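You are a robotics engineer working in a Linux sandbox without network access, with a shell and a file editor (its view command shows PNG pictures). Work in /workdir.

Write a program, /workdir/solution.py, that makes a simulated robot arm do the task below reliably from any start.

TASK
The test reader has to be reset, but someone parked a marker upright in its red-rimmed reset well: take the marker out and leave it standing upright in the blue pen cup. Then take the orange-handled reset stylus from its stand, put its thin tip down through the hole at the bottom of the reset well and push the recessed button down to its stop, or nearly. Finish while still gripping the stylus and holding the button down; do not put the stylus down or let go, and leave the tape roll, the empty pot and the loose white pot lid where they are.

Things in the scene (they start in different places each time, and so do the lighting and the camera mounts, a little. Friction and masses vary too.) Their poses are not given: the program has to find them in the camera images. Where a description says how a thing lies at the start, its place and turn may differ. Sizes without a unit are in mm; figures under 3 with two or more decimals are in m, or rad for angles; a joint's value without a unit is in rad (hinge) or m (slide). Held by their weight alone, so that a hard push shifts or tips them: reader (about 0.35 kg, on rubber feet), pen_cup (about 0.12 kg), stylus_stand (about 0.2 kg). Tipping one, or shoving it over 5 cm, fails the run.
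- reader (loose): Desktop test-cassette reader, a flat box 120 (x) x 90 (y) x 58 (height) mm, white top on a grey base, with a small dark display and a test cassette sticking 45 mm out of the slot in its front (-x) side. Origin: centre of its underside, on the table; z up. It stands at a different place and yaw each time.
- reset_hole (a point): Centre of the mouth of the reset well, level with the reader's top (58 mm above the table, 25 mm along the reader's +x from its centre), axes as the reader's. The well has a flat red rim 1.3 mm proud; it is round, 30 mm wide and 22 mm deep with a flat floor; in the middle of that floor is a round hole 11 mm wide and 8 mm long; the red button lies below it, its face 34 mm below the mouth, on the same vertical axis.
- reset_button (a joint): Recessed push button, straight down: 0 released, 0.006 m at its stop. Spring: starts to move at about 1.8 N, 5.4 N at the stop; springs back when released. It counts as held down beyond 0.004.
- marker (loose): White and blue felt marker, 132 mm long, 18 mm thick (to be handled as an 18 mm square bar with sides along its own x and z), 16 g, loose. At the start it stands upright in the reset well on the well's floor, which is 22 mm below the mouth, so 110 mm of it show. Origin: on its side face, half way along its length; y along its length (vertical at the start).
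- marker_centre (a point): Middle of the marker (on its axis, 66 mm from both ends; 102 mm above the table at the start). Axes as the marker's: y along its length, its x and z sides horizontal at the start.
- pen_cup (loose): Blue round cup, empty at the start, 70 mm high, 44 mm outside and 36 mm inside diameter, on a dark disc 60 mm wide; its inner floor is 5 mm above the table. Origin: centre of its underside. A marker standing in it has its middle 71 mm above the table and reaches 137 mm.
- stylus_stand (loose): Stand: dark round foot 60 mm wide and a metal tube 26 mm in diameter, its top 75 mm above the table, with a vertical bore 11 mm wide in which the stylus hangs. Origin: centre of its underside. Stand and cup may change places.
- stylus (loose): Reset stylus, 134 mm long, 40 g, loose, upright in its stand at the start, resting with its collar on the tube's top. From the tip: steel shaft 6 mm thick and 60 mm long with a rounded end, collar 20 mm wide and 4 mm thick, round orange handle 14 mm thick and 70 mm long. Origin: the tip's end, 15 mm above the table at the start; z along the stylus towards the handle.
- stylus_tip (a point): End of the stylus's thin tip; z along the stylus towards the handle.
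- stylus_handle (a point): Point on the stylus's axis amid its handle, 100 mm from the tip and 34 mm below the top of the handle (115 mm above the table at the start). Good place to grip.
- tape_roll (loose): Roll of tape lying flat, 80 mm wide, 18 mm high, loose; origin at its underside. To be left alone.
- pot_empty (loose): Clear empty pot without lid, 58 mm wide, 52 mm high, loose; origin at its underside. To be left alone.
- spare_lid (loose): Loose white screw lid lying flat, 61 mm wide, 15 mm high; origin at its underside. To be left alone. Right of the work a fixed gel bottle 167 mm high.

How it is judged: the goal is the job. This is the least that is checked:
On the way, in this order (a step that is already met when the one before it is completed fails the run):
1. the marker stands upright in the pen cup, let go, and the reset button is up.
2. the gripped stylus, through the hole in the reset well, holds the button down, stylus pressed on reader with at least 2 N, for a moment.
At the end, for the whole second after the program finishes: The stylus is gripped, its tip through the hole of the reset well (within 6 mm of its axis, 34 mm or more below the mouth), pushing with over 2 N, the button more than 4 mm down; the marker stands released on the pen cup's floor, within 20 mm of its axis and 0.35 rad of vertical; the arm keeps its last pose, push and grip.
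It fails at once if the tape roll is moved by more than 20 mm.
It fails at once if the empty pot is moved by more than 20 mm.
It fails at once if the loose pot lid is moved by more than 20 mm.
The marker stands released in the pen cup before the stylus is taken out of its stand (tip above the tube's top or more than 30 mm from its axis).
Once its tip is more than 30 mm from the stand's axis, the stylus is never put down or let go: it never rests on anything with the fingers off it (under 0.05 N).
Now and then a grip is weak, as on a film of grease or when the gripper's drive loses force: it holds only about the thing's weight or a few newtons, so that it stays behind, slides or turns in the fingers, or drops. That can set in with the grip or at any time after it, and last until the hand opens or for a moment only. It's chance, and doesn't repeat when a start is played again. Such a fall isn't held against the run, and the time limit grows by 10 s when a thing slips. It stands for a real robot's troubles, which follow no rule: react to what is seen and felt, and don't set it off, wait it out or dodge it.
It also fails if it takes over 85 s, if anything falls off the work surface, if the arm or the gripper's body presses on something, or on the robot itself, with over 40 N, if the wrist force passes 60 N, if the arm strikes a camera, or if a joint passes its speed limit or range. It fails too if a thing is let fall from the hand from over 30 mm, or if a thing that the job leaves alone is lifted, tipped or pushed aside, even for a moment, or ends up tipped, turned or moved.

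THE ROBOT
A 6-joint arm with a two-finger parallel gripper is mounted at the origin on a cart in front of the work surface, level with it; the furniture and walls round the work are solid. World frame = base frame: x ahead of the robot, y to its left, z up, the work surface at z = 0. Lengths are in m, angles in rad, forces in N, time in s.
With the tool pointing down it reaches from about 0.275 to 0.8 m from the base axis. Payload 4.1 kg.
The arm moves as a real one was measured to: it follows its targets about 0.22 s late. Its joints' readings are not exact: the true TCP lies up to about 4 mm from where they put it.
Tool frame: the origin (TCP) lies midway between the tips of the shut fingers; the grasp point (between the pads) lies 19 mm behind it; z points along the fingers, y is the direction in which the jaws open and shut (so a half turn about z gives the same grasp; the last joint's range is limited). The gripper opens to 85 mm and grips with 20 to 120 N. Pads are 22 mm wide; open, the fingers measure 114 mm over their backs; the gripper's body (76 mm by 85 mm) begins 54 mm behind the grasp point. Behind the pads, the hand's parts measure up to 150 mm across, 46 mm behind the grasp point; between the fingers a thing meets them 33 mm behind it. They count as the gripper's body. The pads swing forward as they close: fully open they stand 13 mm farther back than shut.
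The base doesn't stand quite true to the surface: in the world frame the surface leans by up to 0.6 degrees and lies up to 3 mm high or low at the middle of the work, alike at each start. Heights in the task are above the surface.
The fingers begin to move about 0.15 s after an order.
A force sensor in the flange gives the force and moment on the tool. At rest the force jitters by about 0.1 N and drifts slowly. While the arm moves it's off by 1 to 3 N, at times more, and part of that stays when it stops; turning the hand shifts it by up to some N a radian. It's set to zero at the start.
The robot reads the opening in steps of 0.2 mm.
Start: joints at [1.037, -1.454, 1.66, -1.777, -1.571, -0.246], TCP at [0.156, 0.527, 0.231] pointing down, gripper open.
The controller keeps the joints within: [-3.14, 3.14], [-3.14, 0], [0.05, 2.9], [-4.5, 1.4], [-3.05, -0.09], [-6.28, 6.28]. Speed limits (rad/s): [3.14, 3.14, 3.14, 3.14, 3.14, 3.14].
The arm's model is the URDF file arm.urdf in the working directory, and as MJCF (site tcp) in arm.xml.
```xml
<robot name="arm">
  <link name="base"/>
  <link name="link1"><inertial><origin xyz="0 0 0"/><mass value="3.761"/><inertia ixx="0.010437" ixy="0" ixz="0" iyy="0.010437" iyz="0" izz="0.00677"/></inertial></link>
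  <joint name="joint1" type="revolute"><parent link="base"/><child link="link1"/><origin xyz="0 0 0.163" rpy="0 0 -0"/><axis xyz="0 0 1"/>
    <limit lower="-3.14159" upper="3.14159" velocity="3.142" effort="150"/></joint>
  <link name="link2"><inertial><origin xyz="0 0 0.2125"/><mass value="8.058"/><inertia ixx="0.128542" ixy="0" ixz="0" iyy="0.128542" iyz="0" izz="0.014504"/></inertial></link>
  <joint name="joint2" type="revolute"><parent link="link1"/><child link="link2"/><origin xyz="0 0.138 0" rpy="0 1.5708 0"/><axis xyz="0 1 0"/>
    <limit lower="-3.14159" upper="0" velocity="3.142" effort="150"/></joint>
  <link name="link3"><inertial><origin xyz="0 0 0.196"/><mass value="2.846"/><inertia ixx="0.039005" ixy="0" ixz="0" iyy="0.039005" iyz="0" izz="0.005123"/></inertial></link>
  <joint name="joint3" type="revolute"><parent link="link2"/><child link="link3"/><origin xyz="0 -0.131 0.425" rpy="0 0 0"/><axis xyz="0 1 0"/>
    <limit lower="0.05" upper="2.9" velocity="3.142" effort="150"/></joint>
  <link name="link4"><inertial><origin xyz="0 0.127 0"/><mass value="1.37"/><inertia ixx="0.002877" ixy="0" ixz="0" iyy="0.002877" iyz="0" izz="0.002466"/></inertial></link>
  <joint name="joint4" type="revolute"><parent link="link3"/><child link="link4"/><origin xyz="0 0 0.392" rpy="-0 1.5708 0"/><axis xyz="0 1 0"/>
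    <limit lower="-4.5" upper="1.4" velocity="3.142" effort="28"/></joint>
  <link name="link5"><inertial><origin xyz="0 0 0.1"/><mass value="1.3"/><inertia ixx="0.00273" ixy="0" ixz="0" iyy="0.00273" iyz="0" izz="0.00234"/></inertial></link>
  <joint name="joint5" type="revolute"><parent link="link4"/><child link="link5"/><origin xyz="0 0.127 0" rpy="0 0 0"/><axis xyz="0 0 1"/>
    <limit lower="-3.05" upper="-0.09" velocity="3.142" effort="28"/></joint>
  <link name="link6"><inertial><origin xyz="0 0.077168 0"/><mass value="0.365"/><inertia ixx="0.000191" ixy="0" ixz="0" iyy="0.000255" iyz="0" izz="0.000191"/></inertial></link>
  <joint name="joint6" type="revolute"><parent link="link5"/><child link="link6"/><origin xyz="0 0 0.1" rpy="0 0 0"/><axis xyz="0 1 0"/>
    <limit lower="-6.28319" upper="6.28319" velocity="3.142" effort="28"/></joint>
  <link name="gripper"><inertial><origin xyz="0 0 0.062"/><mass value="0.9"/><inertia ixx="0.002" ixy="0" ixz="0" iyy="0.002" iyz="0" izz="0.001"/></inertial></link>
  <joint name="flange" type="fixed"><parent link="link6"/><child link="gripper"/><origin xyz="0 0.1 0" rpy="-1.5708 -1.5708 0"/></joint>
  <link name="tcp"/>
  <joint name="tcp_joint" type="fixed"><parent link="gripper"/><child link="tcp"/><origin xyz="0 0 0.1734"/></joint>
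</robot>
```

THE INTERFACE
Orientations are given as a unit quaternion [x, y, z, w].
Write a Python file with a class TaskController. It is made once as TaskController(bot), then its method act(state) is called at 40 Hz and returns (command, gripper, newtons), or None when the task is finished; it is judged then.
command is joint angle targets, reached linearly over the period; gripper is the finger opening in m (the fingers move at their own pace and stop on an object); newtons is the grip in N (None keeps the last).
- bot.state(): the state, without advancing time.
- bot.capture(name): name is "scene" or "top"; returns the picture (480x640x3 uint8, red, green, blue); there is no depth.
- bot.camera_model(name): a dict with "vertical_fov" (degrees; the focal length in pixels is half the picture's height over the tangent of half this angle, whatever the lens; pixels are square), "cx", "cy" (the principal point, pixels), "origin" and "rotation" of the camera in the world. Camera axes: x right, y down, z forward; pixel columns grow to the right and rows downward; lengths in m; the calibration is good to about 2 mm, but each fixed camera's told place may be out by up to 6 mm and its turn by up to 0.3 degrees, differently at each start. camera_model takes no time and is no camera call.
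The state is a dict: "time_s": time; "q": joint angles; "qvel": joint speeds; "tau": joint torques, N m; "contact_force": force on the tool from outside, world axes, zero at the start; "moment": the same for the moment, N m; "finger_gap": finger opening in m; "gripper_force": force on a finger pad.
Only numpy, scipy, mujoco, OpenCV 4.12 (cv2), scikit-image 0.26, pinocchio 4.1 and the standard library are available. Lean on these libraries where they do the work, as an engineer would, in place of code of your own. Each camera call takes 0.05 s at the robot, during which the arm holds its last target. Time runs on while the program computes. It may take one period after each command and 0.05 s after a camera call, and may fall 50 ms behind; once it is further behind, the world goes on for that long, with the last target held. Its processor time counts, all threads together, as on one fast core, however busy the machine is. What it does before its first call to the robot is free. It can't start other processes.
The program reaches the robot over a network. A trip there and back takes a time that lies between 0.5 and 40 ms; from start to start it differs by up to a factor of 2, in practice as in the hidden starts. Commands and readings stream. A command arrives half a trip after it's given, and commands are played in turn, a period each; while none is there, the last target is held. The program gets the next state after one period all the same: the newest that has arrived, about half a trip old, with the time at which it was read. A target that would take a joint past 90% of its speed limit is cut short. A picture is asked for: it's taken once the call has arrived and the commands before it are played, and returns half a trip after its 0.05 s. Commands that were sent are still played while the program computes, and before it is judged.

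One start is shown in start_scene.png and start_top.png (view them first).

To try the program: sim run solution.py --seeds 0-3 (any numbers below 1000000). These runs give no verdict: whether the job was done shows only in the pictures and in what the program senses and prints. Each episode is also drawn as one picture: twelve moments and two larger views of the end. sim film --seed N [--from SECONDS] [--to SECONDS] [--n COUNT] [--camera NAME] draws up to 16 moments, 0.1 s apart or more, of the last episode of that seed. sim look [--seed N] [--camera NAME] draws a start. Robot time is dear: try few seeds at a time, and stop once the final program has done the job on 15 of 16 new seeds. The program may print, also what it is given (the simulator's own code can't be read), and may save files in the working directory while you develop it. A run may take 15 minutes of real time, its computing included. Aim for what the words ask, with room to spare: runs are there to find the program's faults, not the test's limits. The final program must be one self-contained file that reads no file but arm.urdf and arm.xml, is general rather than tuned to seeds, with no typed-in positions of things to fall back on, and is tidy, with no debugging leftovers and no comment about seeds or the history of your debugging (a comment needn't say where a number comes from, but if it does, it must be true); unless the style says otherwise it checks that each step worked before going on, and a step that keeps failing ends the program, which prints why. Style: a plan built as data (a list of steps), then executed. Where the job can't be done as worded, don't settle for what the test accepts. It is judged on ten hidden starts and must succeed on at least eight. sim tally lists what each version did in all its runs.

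View /workdir/start_scene.png

View /workdir/start_top.png

```bash
cd /workdir; ls -la; cat arm.xml; sim --help; sim run --help; sim look --help; sim film --help; nproc
```

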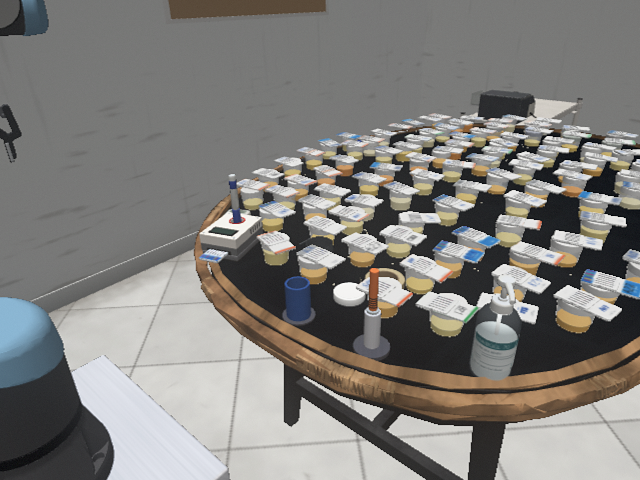

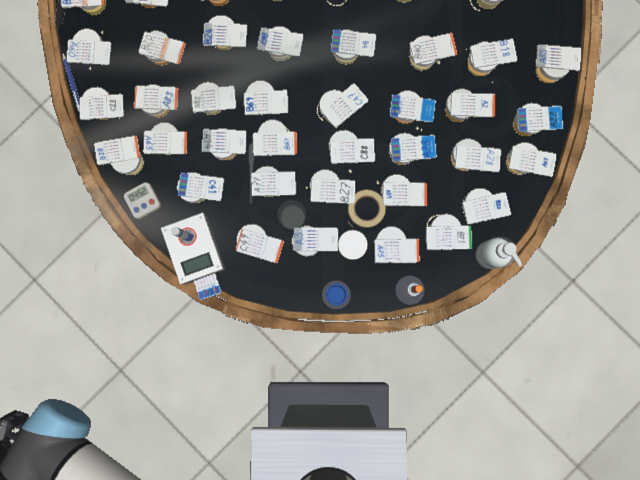

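```text
total 884
drwxr-xr-x  3 agent agent   4096 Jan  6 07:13 .
drwxr-xr-x 23 root  root    4096 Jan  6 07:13 ..
-rw-r--r--  1 agent agent   2853 Jan  1  1970 arm.urdf
-rw-r--r--  1 agent agent   1908 Jan  1  1970 arm.xml
drwxr-xr-x  2 agent agent   4096 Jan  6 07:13 pics
-rw-r--r--  1 agent agent 455788 Jan  1  1970 start_scene.png
-rw-r--r--  1 agent agent 424480 Jan  1  1970 start_top.png
<mujoco model="arm">
  <compiler angle="radian" eulerseq="XYZ"/>
  <worldbody>
    <body name="link1" pos="0 0 0.163" euler="0 0 -0">
      <joint name="joint1" axis="0 0 1" range="-3.14159 3.14159" armature="2.92"/>
      <inertial pos="0 0 0" mass="3.761" fullinertia="0.010437 0.010437 0.00677 0 0 0"/>
      <body name="link2" pos="0 0.138 0" euler="0 1.5708 0">
        <joint name="joint2" axis="0 1 0" range="-3.14159 0" armature="2.92"/>
        <inertial pos="0 0 0.2125" mass="8.058" fullinertia="0.128542 0.128542 0.014504 0 0 0"/>
        <body name="link3" pos="0 -0.131 0.425" euler="0 0 0">
          <joint name="joint3" axis="0 1 0" range="0.05 2.9" armature="2.59"/>
          <inertial pos="0 0 0.196" mass="2.846" fullinertia="0.039005 0.039005 0.005123 0 0 0"/>
          <body name="link4" pos="0 0 0.392" euler="-0 1.5708 0">
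            <joint name="joint4" axis="0 1 0" range="-4.5 1.4" armature="0.302"/>
            <inertial pos="0 0.127 0" mass="1.37" fullinertia="0.002877 0.002877 0.002466 0 0 0"/>
            <body name="link5" pos="0 0.127 0" euler="0 0 0">
              <joint name="joint5" axis="0 0 1" range="-3.05 -0.09" armature="0.297"/>
              <inertial pos="0 0 0.1" mass="1.3" fullinertia="0.00273 0.00273 0.00234 0 0 0"/>
              <body name="link6" pos="0 0 0.1" euler="0 0 0">
                <joint name="joint6" axis="0 1 0" range="-6.28319 6.28319" armature="0.292"/>
                <inertial pos="0 0.077168 0" mass="0.365" fullinertia="0.000191 0.000255 0.000191 0 0 0"/>
                <body name="gripper" pos="0 0.1 0" euler="-1.5708 -1.5708 0">
                  <inertial pos="0 0 0.062" mass="0.9" diaginertia="0.002 0.002 0.001"/>
                  <site name="tcp" pos="0 0 0.1734"/>
                </body>
              </body>
            </body>
          </body>
        </body>
      </body>
    </body>
  </worldbody>
</mujoco>usage: sim [-h] {run,look,film,tally} ...

positional arguments:
  {run,look,film,tally}

options:
  -h, --help            show this help message and exit
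usage: sim run [-h] [--seeds SEEDS] [--film] program

positional arguments:
  program

options:
  -h, --help     show this help message and exit
  --seeds SEEDS
  --film
usage: sim look [-h] [--seed SEED] [--camera CAMERA]

options:
  -h, --help       show this help message and exit
  --seed SEED
  --camera CAMERA
usage: sim film [-h] [--seed SEED] [--from START] [--to STOP] [--n N]
                [--camera CAMERA]

options:
  -h, --help       show this help message and exit
  --seed SEED
  --from START
  --to STOP
  --n N
  --camera CAMERA
4
```

```bash
cd /workdir; mkdir -p data; cat > grab.py <<'E'
import numpy as np, cv2, pickle, time, os
class TaskController:
    def __init__(s, bot):
        s.bot=bot
    def act(s, st):
        d={'st':st}
        for n in ('scene','top'):
            d[n]=s.bot.capture(n); d[n+'2']=s.bot.capture(n); d[n+'_m']=s.bot.camera_model(n); print(n,d[n+'_m'])
        print(st)
        k=len(os.listdir('data'))
        pickle.dump(d,open('data/g%03d_%d.pkl'%(k,int(abs(d['top_m']['origin'][0])*1e7)),'wb'))
        return None
E
sim run grab.py --seeds 0-1; ls data pics; sim look --seed 2; sim tally
```

```text
seed 0: ran (1.6 s)
  peaks (forces smoothed over 0.04 s; joint_speed as a share of its limit): {'wrist_N': 0.02, 'joint_speed': 0.0}
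  printed:
    scene {'vertical_fov': 54.73658235752303, 'cx': 319.18162204276643, 'cy': 237.69879690532662, 'origin': array([-0.03346409, -0.4931562 ,  0.50293917]), 'rotation': array([ 0.78544681, -0.36153874,  0.18984271, -0.46510515])}
    top {'vertical_fov': 39.179658638659035, 'cx': 310.46521763261745, 'cy': 250.36657591837618, 'origin': array([0.425039  , 0.02666363, 1.40261502]), 'rotation': array([ 0.70752201, -0.70574575,  0.02425955, -0.02733169])}
    {'time_s': 0.0, 'q': array([ 1.036896, -1.4535  ,  1.660008, -1.777296, -1.5708  , -0.246108]), 'qvel': array([ 1.04197085e-03, -6.95861092e-04, -2.60728006e-03, -8.58100568e-04,
           -2.09764051e-03, -3.31753615e-05]), 'tau': array([-2.33693983e-01, -2.78901425e+01, -2.26481784e+01, -2.50599064e+00,
           -5.98295068e-03,  1.38362428e-03]), 'contact_force': array([0., 0., 0.]), 'moment': array([-5.00106040e-05, -7.03665176e-04,  4.25654383e-04]), 'gripper_force': 0.0, 'finger_gap': 0.085413}
seed 1: ran (1.58 s)
  peaks (forces smoothed over 0.04 s; joint_speed as a share of its limit): {'wrist_N': 0.02, 'joint_speed': 0.0}
  printed:
    scene {'vertical_fov': 54.73658235752303, 'cx': 319.18162204276643, 'cy': 237.69879690532662, 'origin': array([-0.01727362, -0.47478699,  0.50559858]), 'rotation': array([ 0.78809951, -0.35372426,  0.19956185, -0.46255096])}
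    top {'vertical_fov': 39.179658638659035, 'cx': 310.46521763261745, 'cy': 250.36657591837618, 'origin': array([0.42478243, 0.01599952, 1.39807036]), 'rotation': array([-0.70005265,  0.71368183, -0.0171723 ,  0.01701899])}
    {'time_s': 0.0, 'q': array([ 1.036896, -1.4535  ,  1.659996, -1.777296, -1.5708  , -0.246096]), 'qvel': array([-5.78986617e-04,  4.46800869e-04, -2.26155778e-03,  1.99102461e-05,
            2.41297813e-03,  2.01210071e-03]), 'tau': array([-2.32952057e-01, -2.78946289e+01, -2.26464850e+01, -2.50548255e+00,
           -2.20226170e-03,  3.20113969e-03]), 'contact_force': array([0., 0., 0.]), 'moment': array([0.00815588, 0.00543694, 0.00307323]), 'gripper_force': 0.0, 'finger_gap': 0.085413}
2 run
data:
g000_4247824.pkl
g001_4250389.pkl

pics:
picture: /workdir/pics/look_1.png
version 1, grab.py: 2 runs, on seeds 0-1; peak wrist force 0 N, highest fall 0 mm, largest shift of a thing to be left alone 0 mm
The program as it stands hasn't run.
```

```bash
cd /workdir; rm data/*; sed -i 's/; print(n,d\[n+._m.\])//; s/^        print(st)//' grab.py; for s in 0 1 2 3 4 5 6 7 8 9 10 11; do sim run grab.py --seeds $s >/dev/null; done; ls data
cat > mont.py <<'E'
import pickle,glob,cv2,numpy as np
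D=[pickle.load(open(f,'rb')) for f in sorted(glob.glob('data/g*'))]
def m(ims,n): return np.vstack([np.hstack(ims[i:i+n]) for i in range(0,len(ims),n)])[...,::-1]
cv2.imwrite('m_top.png',m([cv2.resize(d['top'][150:350,110:550],None,fx=1.5,fy=1.5,interpolation=cv2.INTER_CUBIC) for d in D],3))
cv2.imwrite('m_scene.png',m([cv2.resize(d['scene'][140:420,130:570],None,fx=1.5,fy=1.5,interpolation=cv2.INTER_CUBIC) for d in D],3))
for d in D: print(d['top_m']['origin'],d['scene_m']['origin'],d['top_m']['vertical_fov'],np.std(d['top'].astype(float)-d['top2'])/1.41, np.std(d['scene'].astype(float)-d['scene2'])/1.41)
E
python3 mont.py
```

View /workdir/m_top.png

View /workdir/m_scene.png

```text
g000_4250389.pkl
g001_4247824.pkl
g002_4112643.pkl
g003_4264772.pkl
g004_4266414.pkl
g005_4002585.pkl
g006_4081269.pkl
g007_4254733.pkl
g008_4004386.pkl
g009_3970735.pkl
g010_4142242.pkl
g011_4022951.pkl
[0.425039   0.02666363 1.40261502] [-0.03346409 -0.4931562   0.50293917] 39.179658638659035 0.7939008954853986 0.9553145300458488
[0.42478243 0.01599952 1.39807036] [-0.01727362 -0.47478699  0.50559858] 39.179658638659035 0.8774166715625511 1.0637373119324944
[0.4112643  0.00830542 1.42699367] [-0.0380665  -0.49350667  0.5115631 ] 39.179658638659035 0.8238753701794133 1.082457596192075
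[0.42647727 0.00790945 1.4217975 ] [-0.02848254 -0.48185556  0.51582602] 39.179658638659035 0.7928387359331102 1.089242649576915
[0.42664147 0.01521784 1.39457864] [-0.02243718 -0.47045914  0.52706496] 39.179658638659035 0.826203203817877 0.97235234382264
[0.4002585  0.0145987  1.42616737] [-0.02843462 -0.46513917  0.50555384] 39.179658638659035 0.8210891119120318 1.0642465666312526
[ 0.40812697 -0.00331258  1.42321962] [-0.01568239 -0.46478857  0.5290224 ] 39.179658638659035 0.8004923840189972 1.033893452579872
[0.4254734  0.02625325 1.39372329] [-0.04667248 -0.48653029  0.50137451] 39.179658638659035 0.8289832500212538 0.9548401555389182
[0.40043864 0.02137695 1.41732262] [-0.04850567 -0.476195    0.52416372] 39.179658638659035 0.8093574344564936 0.9824099978926432
[0.39707351 0.00968456 1.42439341] [-0.03630469 -0.46130515  0.50314684] 39.179658638659035 0.838333179807655 1.0807278218049703
[0.41422421 0.01048931 1.42848136] [-0.04663583 -0.47199526  0.50203783] 39.179658638659035 0.74614692092898 0.9405990052256176
[0.40229511 0.01292464 1.39614651] [-0.04600792 -0.46954115  0.5240884 ] 39.179658638659035 0.8602832792741485 1.1586774524726955
```

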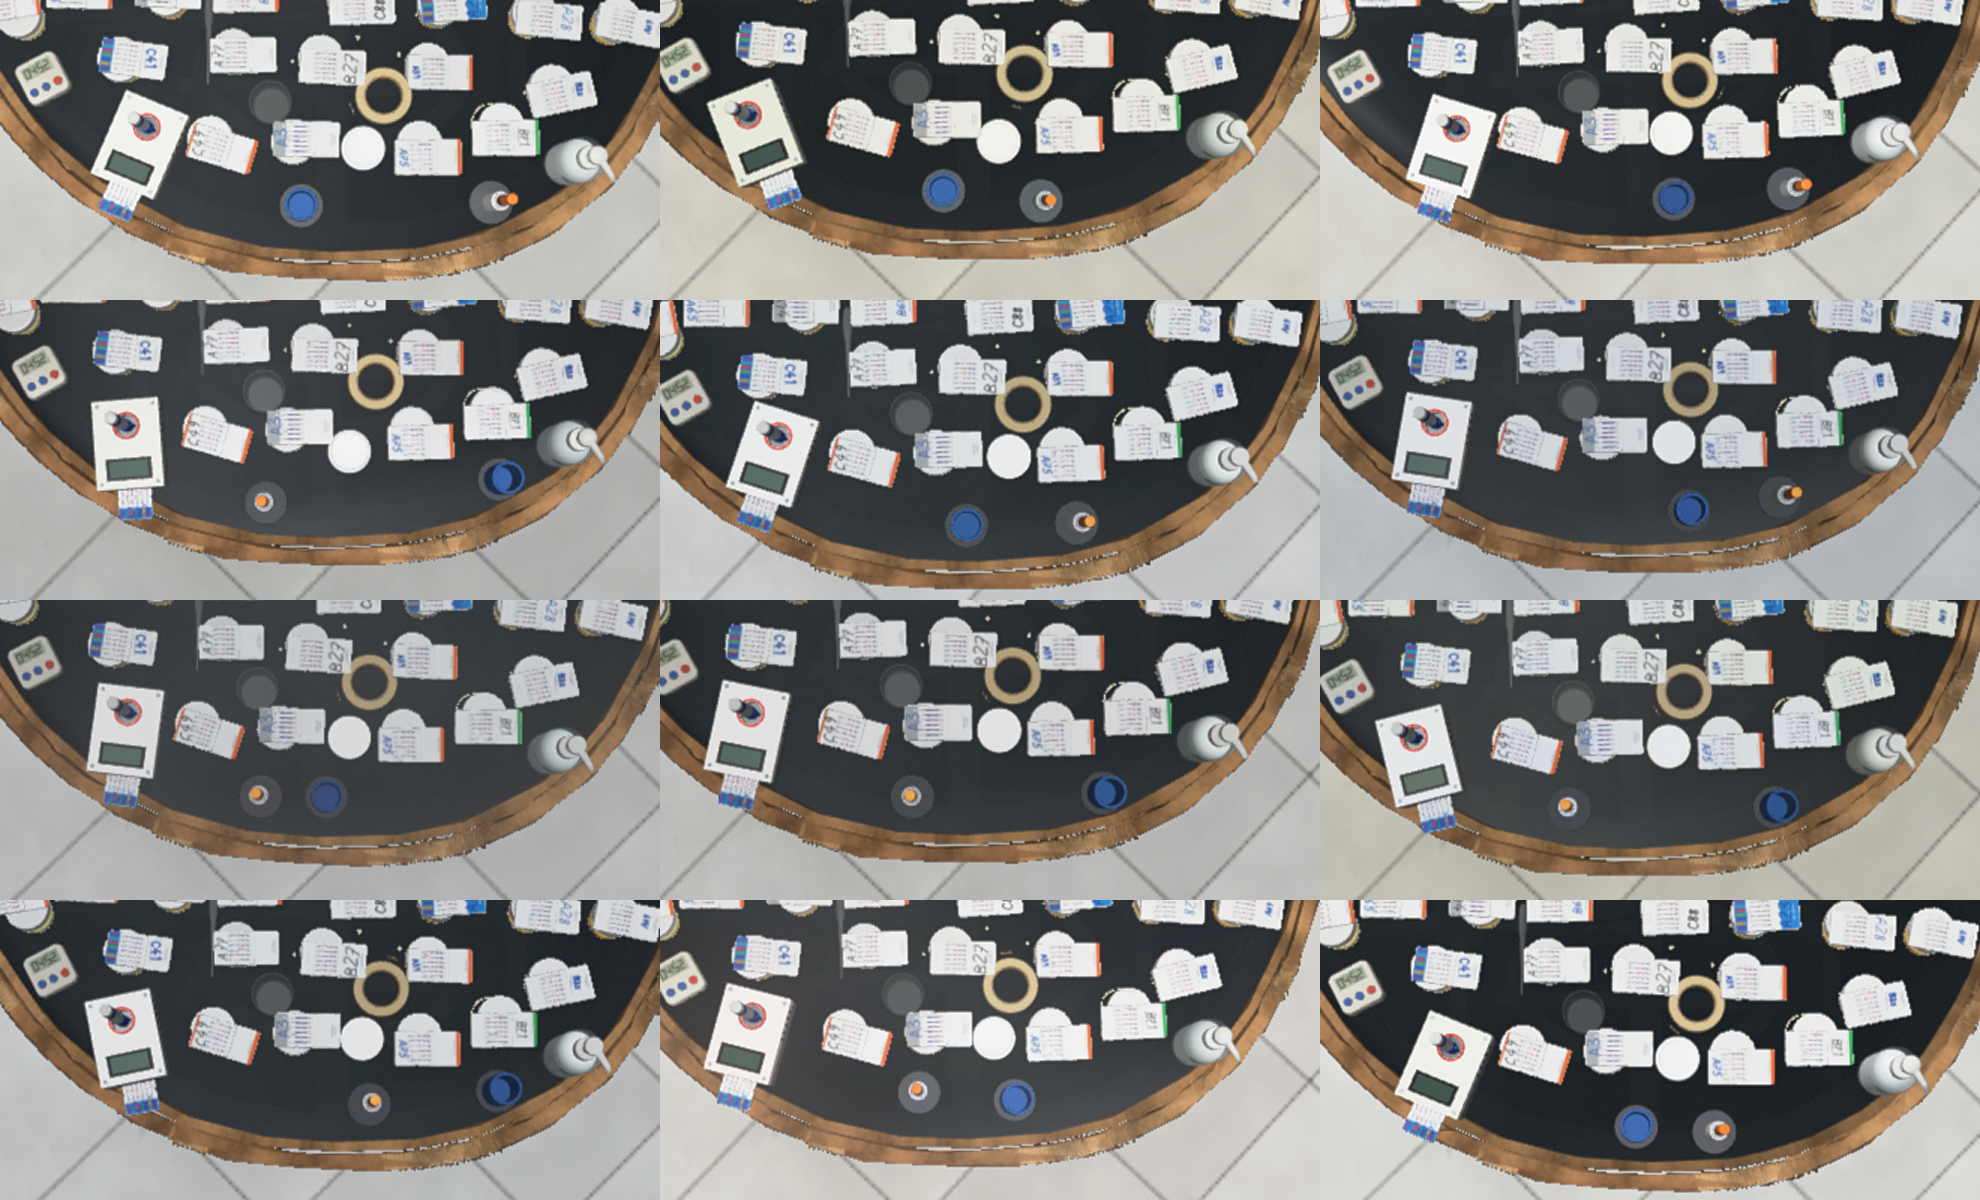

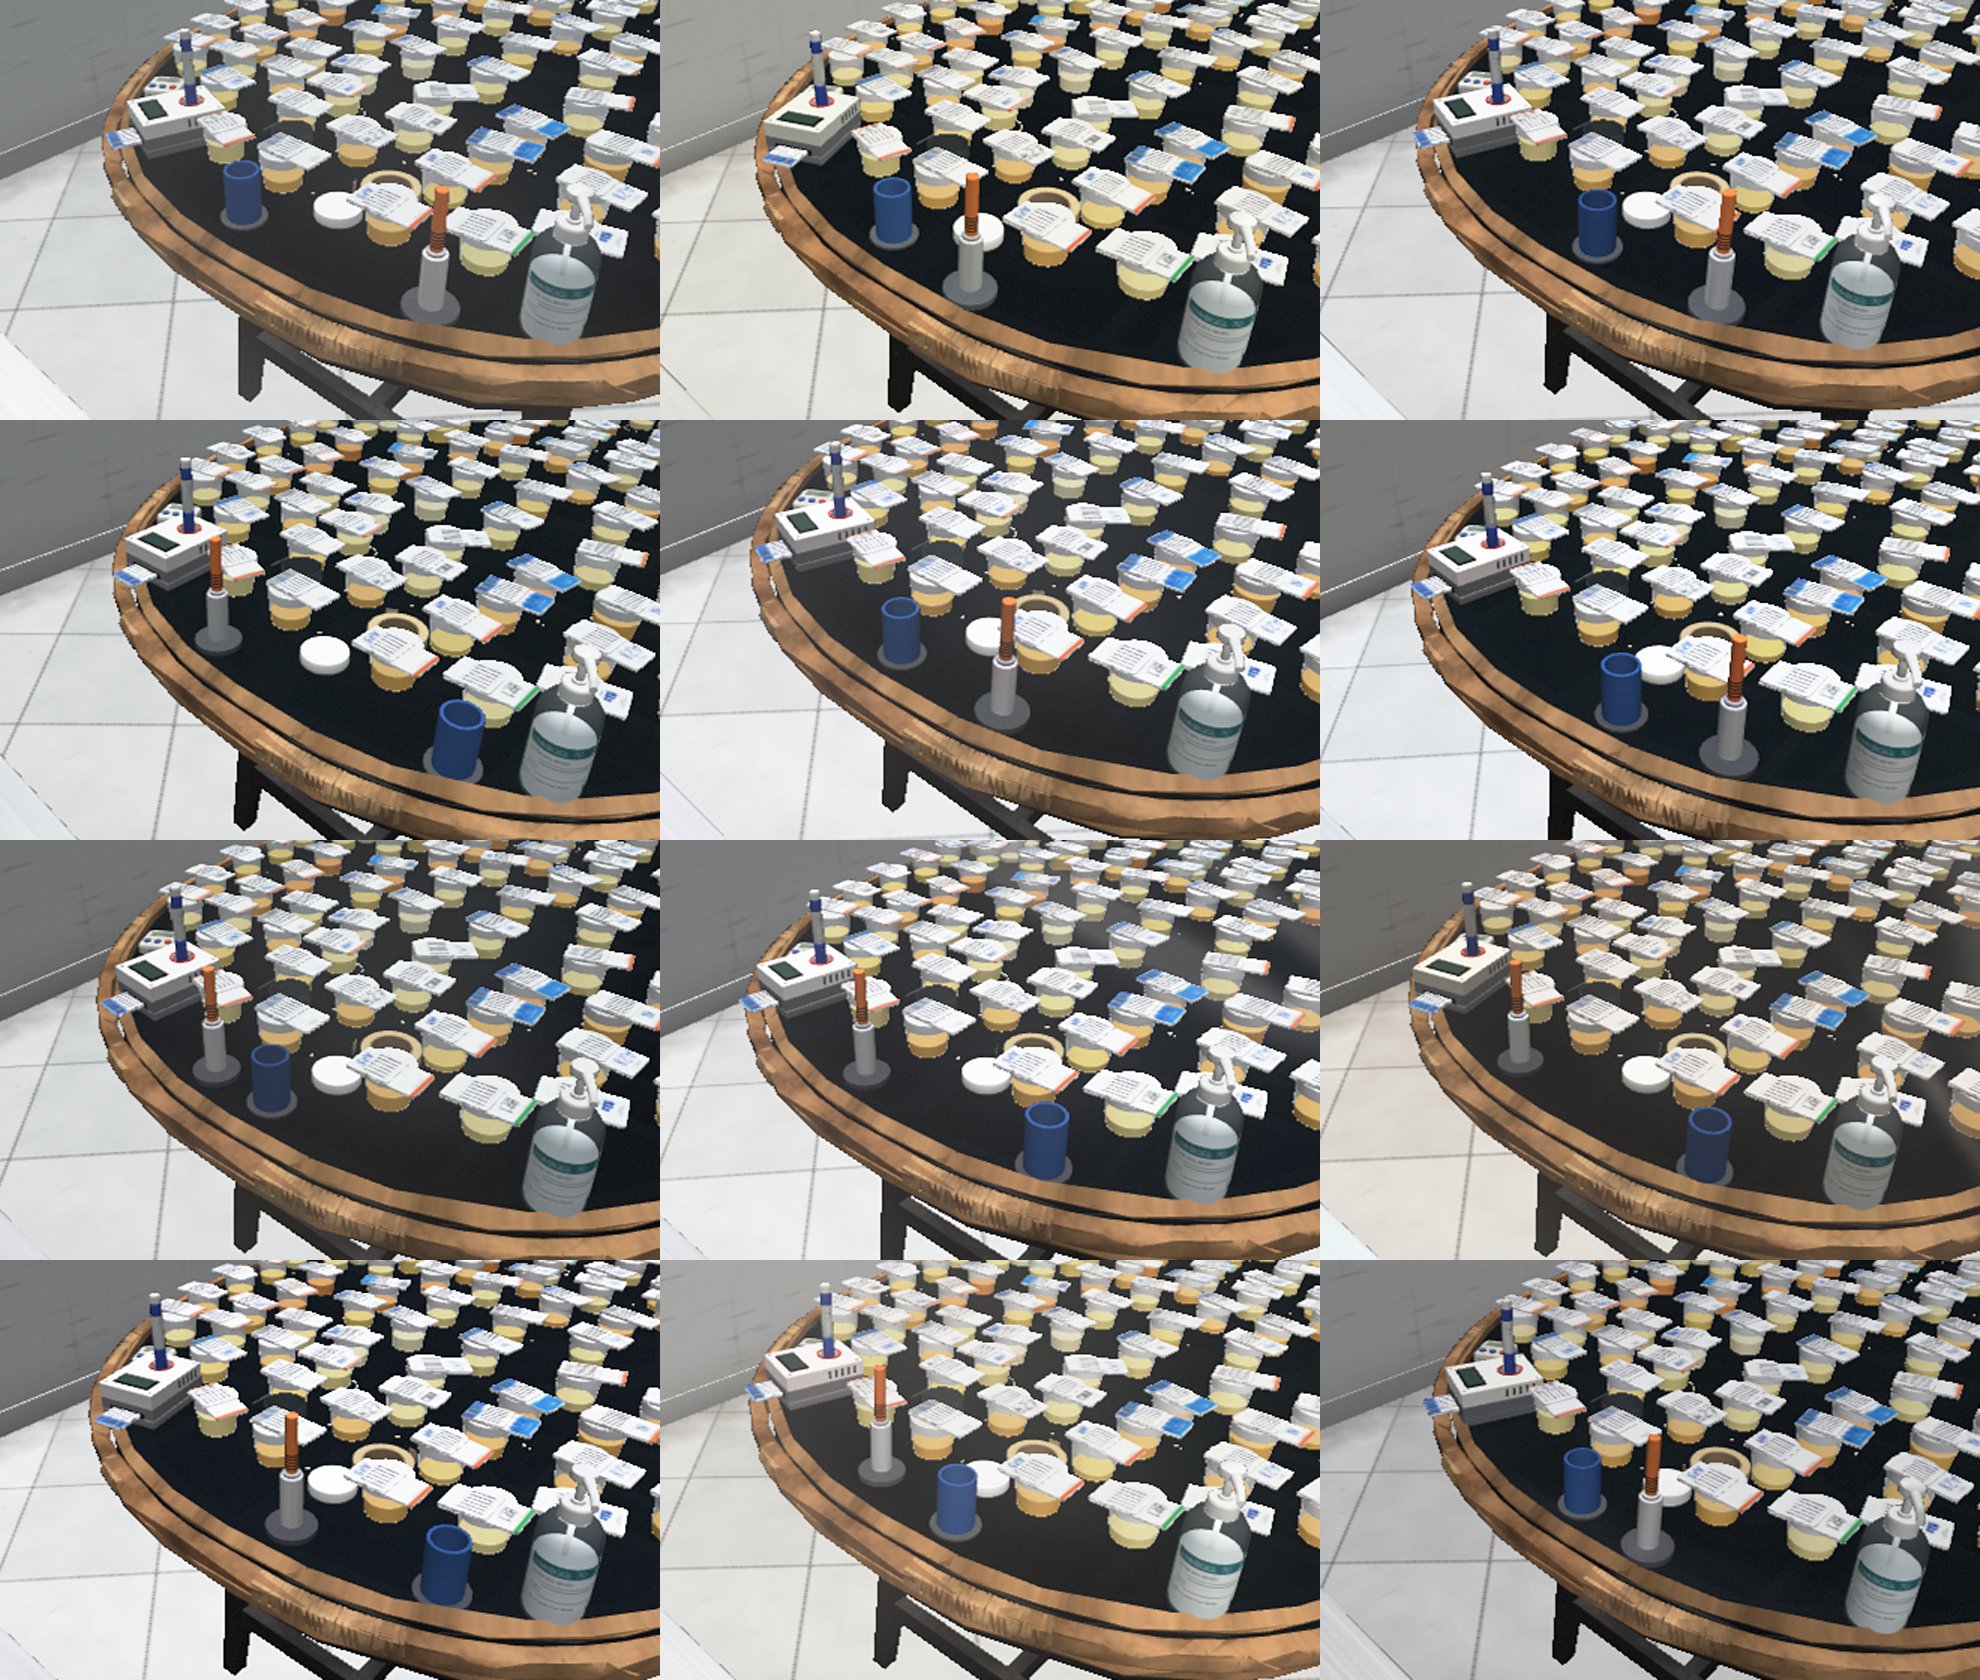

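```bash
cd /workdir; cat > lib0.py <<'E'
import pickle,glob,cv2,numpy as np
from scipy.spatial.transform import Rotation as R
D=[pickle.load(open(f,'rb')) for f in sorted(glob.glob('data/g*'))]
def m(ims,n): 
    ims=list(ims)
    while len(ims)%n: ims.append(ims[0]*0)
    return np.vstack([np.hstack(ims[i:i+n]) for i in range(0,len(ims),n)])[...,::-1]
def crop(im,u,v,w,h,s):
    return cv2.resize(cv2.getRectSubPix(im,(w,h),(int(u)+(w+1)%2*.5,int(v)+(h+1)%2*.5)),None,fx=s,fy=s,interpolation=cv2.INTER_NEAREST)
E
python3 - <<'E'
from lib0 import *
a=[crop(D[0]['top'],203,244,80,90,7),crop(D[1]['top'],173,238,80,90,7),crop(D[8]['top'],176,240,80,90,7),
crop(D[0]['scene'],245,205,80,90,7),crop(D[1]['scene'],232,205,80,90,7),crop(D[8]['scene'],225,210,80,90,7),
crop(D[1]['top'],333,280,80,90,7),crop(D[1]['scene'],335,295,80,90,7),crop(D[8]['top'],415,285,80,90,7)]
cv2.imwrite('z.png',m(a,3))
E
```

View /workdir/z.png

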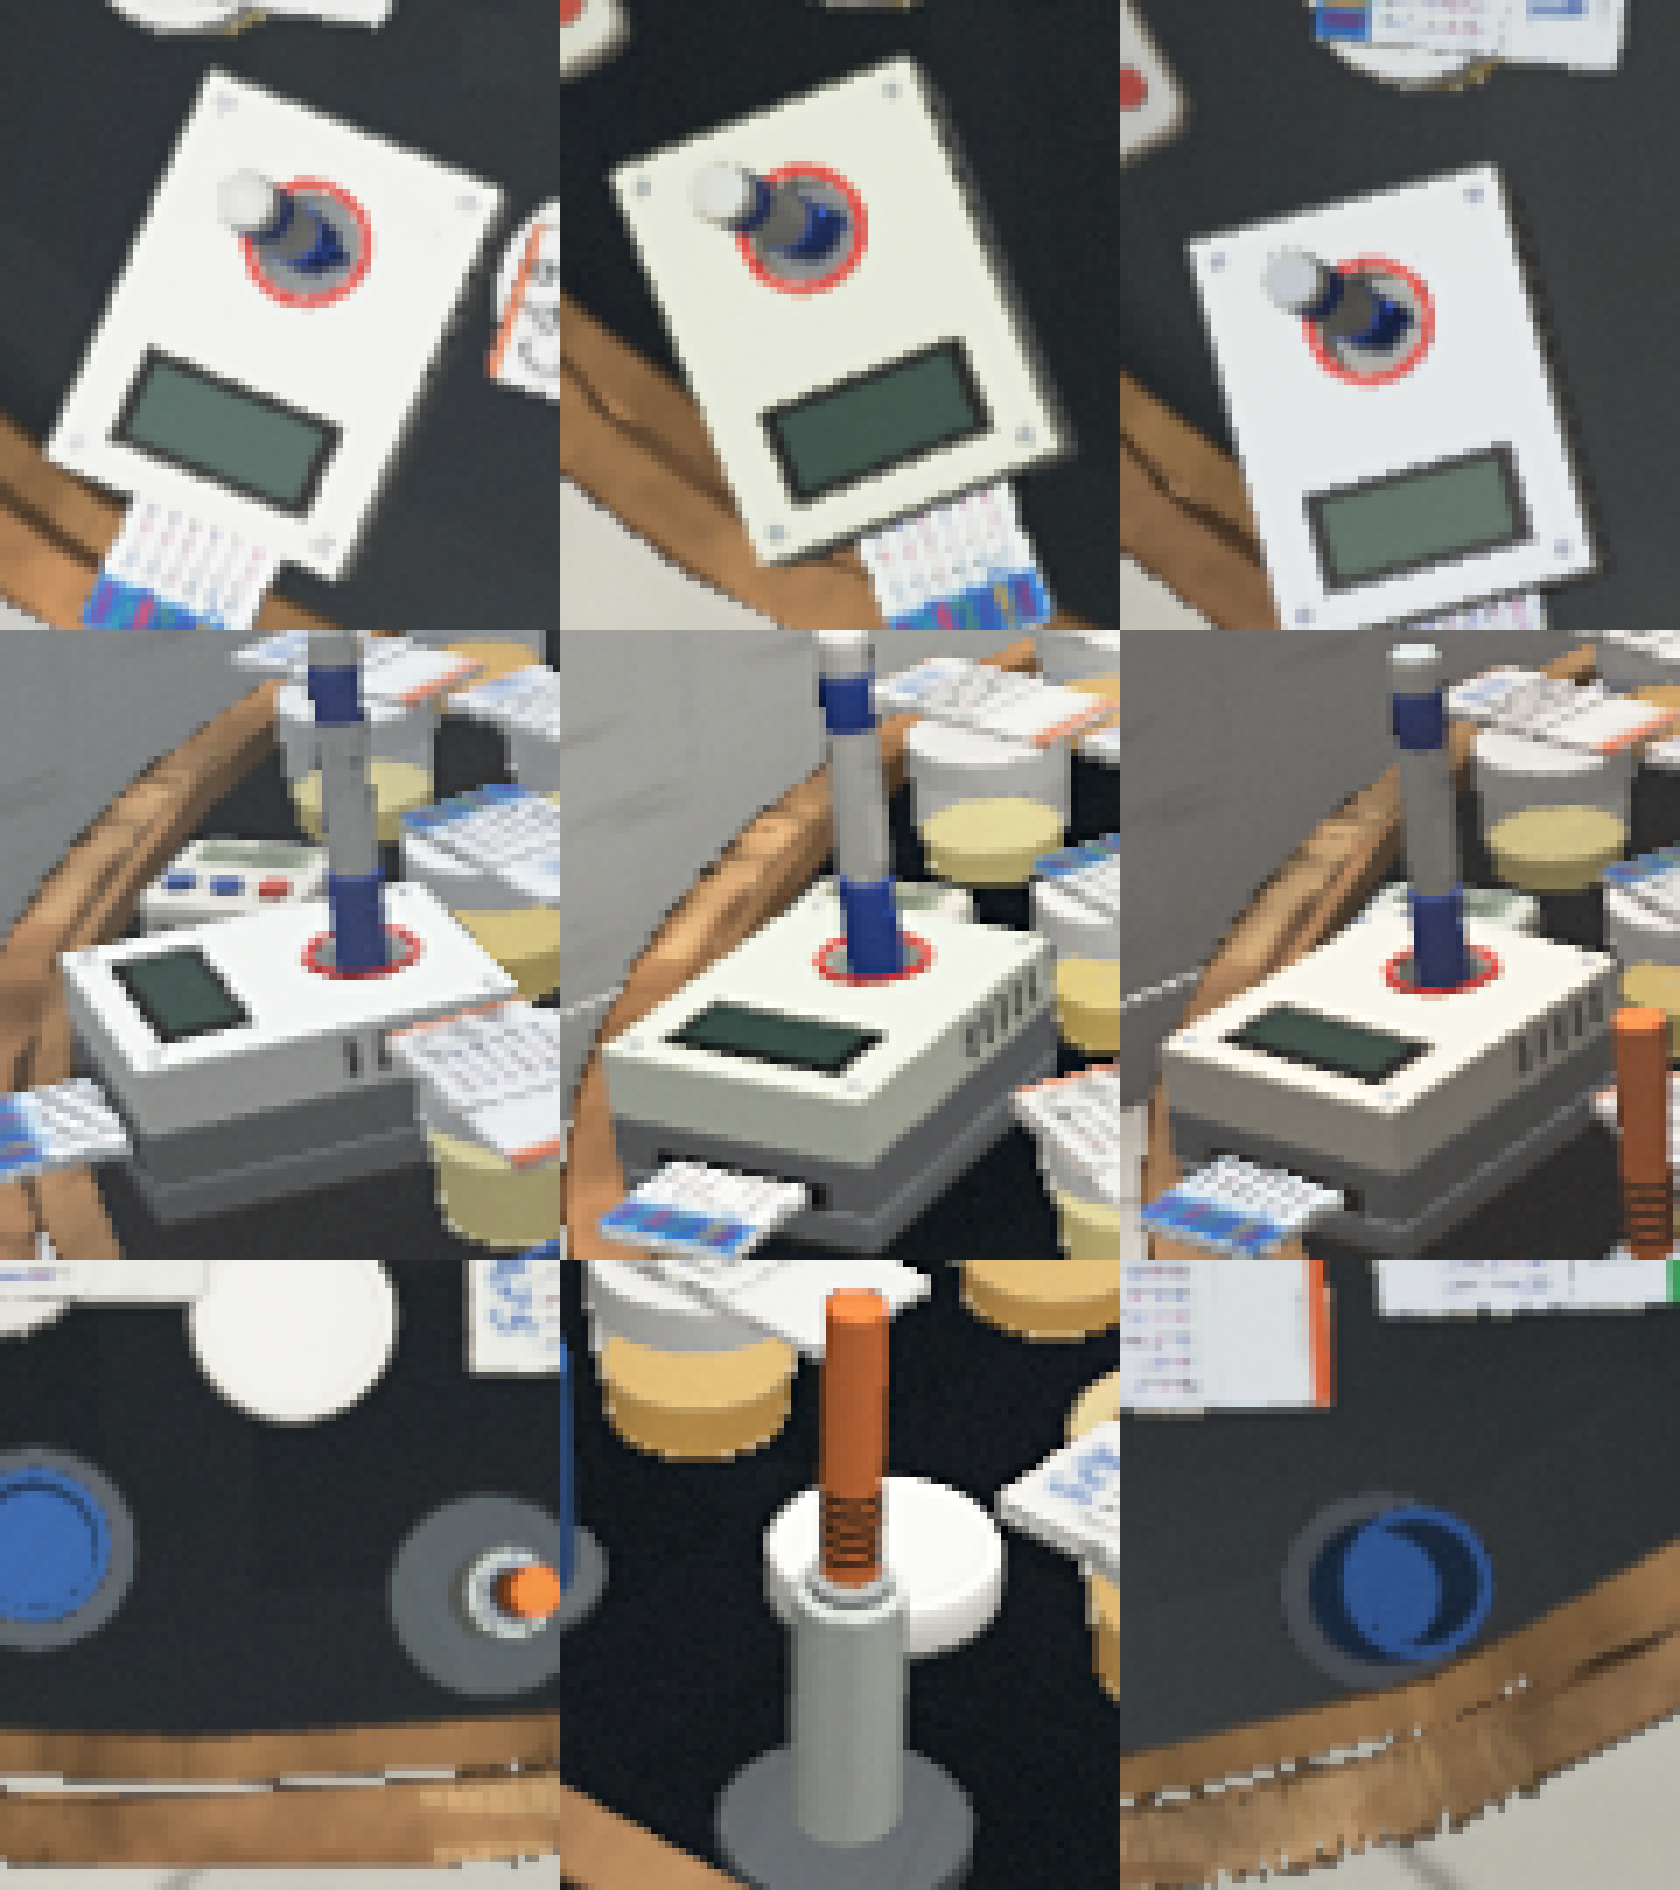

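```bash
cd /workdir; cat > base.txt <<'E'
import numpy as np, cv2, pickle, os, mujoco
from scipy.spatial.transform import Rotation as Rot
DT=0.025
class Arm:
    def __init__(s):
        s.m=mujoco.MjModel.from_xml_path('arm.xml'); s.d=mujoco.MjData(s.m); s.J=np.zeros((6,6))
    def fk(s,q):
        s.d.qpos[:]=q; mujoco.mj_kinematics(s.m,s.d)
        return s.d.site_xpos[0].copy(), s.d.site_xmat[0].reshape(3,3).copy()
    def ik(s,p,R,q):
        q=np.array(q,float)
        for i in range(50):
            a,b=s.fk(q); e=np.r_[p-a,Rot.from_matrix(R@b.T).as_rotvec()]
            if np.abs(e).max()<1e-6: break
            mujoco.mj_comPos(s.m,s.d); mujoco.mj_jacSite(s.m,s.d,s.J[:3],s.J[3:],0)
            dq=np.linalg.solve(s.J,e); q+=dq*min(1,0.3/np.abs(dq).max())
        return q
def down(yaw,tilt=0,az=0):
    y=np.array([np.cos(yaw),np.sin(yaw),0]); z=np.array([0,0,-1.]); R=np.c_[np.cross(y,z),y,z]
    return Rot.from_rotvec(tilt*np.array([np.sin(az),-np.cos(az),0])).as_matrix()@R
class Base:
    def __init__(s,bot):
        s.bot=bot; s.arm=Arm(); s.st=bot.state(); s.q=np.array(s.st['q']); s.g=0.085; s.n=40; s.log=[]; s.shots=[]; s.gen=s.run()
    def act(s,st):
        s.st=st; s.log.append((dict(st),s.q.copy(),s.g))
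        try: next(s.gen)
        except StopIteration:
            pickle.dump(dict(log=s.log,shots=s.shots,cams={n:s.bot.camera_model(n) for n in('scene','top')}),open('data/e%03d.pkl'%len([f for f in os.listdir('data') if f[0]=='e']),'wb')); return None
        return s.q,s.g,s.n
    def wait(s,t):
        for i in range(int(round(t/DT))): yield
    def move(s,p,R,T,lin=False):
        p0,R0=s.arm.fk(s.q); r=Rot.from_matrix(R@R0.T).as_rotvec(); n=int(T/DT); p=np.array(p,float)
        for i in range(1,n+1):
            u=i/n
            if not lin: u=u**3*(10-15*u+6*u*u)
            s.q=s.arm.ik(p0+u*(p-p0),Rot.from_rotvec(u*r).as_matrix()@R0,s.q); yield
    def shot(s,tag):
        s.shots.append(dict(tag=tag,st=dict(s.st),scene=s.bot.capture('scene'),top=s.bot.capture('top')))
E
cat base.txt - > ex1.py <<'E'
class TaskController(Base):
    def run(s):
        print(s.arm.fk(s.q)); s.shot('bg'); yield
        P=[((.33,.33,.2),down(.2,.8,-1.37),2),((.33,.33,.2),down(-1.37,.8,-1.37),1.8),((.45,.3,.2),down(-.65),2),((.55,.3,.22),down(-.65),1),
           ((.42,0,.22),down(-.75),1.5),((.3,-.1,.2),down(-.3,.8,-1.87),2),((.42,-.1,.22),down(-.75),2)]
        for p,R,T in P:
            s.g=.085
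            yield from s.move(p,R,T); yield from s.wait(.6); s.shot('open'); s.g=0; yield from s.wait(1.2); s.shot('shut')
        R=down(-.75)
        for v in (.003,.01,.03):
            for d in ((0,0,-1),(0,0,1),(1,0,0),(-1,0,0)):
                p=s.arm.fk(s.q)[0]+np.array(d)*v*1.0
                yield from s.move(p,R,1.0,True); yield from s.wait(.6)
E
python3 - <<'E'
exec(open('/workdir/base.txt').read())
a=Arm(); q=np.array([1.037, -1.454, 1.66, -1.777, -1.571, -0.246]); print(a.fk(q))
for p,R,T in [((.33,.33,.2),down(.2,.8,-1.37),2),((.33,.33,.2),down(-1.37,.8,-1.37),1.8),((.45,.3,.2),down(-.65),2),((.55,.3,.22),down(-.65),1),
           ((.42,0,.22),down(-.75),1.5),((.3,-.1,.2),down(-.3,.8,-1.87),2),((.42,-.1,.22),down(-.75),2)]:
    q=a.ik(np.array(p),R,q); print(q.round(2),R[:,2].round(2))
E
```

```text
(array([0.1560324 , 0.52725313, 0.23154047]), array([[ 2.83836354e-01,  9.58872696e-01,  2.78752757e-04],
       [ 9.58872726e-01, -2.83836381e-01,  6.43415660e-05],
       [ 1.40815545e-04,  2.49025940e-04, -9.99999959e-01]]))
[ 0.84 -1.27  1.6  -1.35 -2.19 -0.76] [ 0.14 -0.7  -0.7 ]
[ 0.84 -1.27  1.6  -1.35 -2.19  0.81] [ 0.14 -0.7  -0.7 ]
[ 0.34 -1.46  1.75 -1.86 -1.57 -0.58] [ 0.  0. -1.]
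[ 0.28 -1.27  1.46 -1.76 -1.57 -0.64] [ 0.  0. -1.]
[-0.32 -1.77  1.99 -1.79 -1.57 -1.15] [ 0.  0. -1.]
[-0.13 -1.83  2.27 -1.84 -2.36 -1.33] [-0.21 -0.69 -0.7 ]
[-0.55 -1.74  1.97 -1.8  -1.57 -1.37] [ 0.  0. -1.]
```

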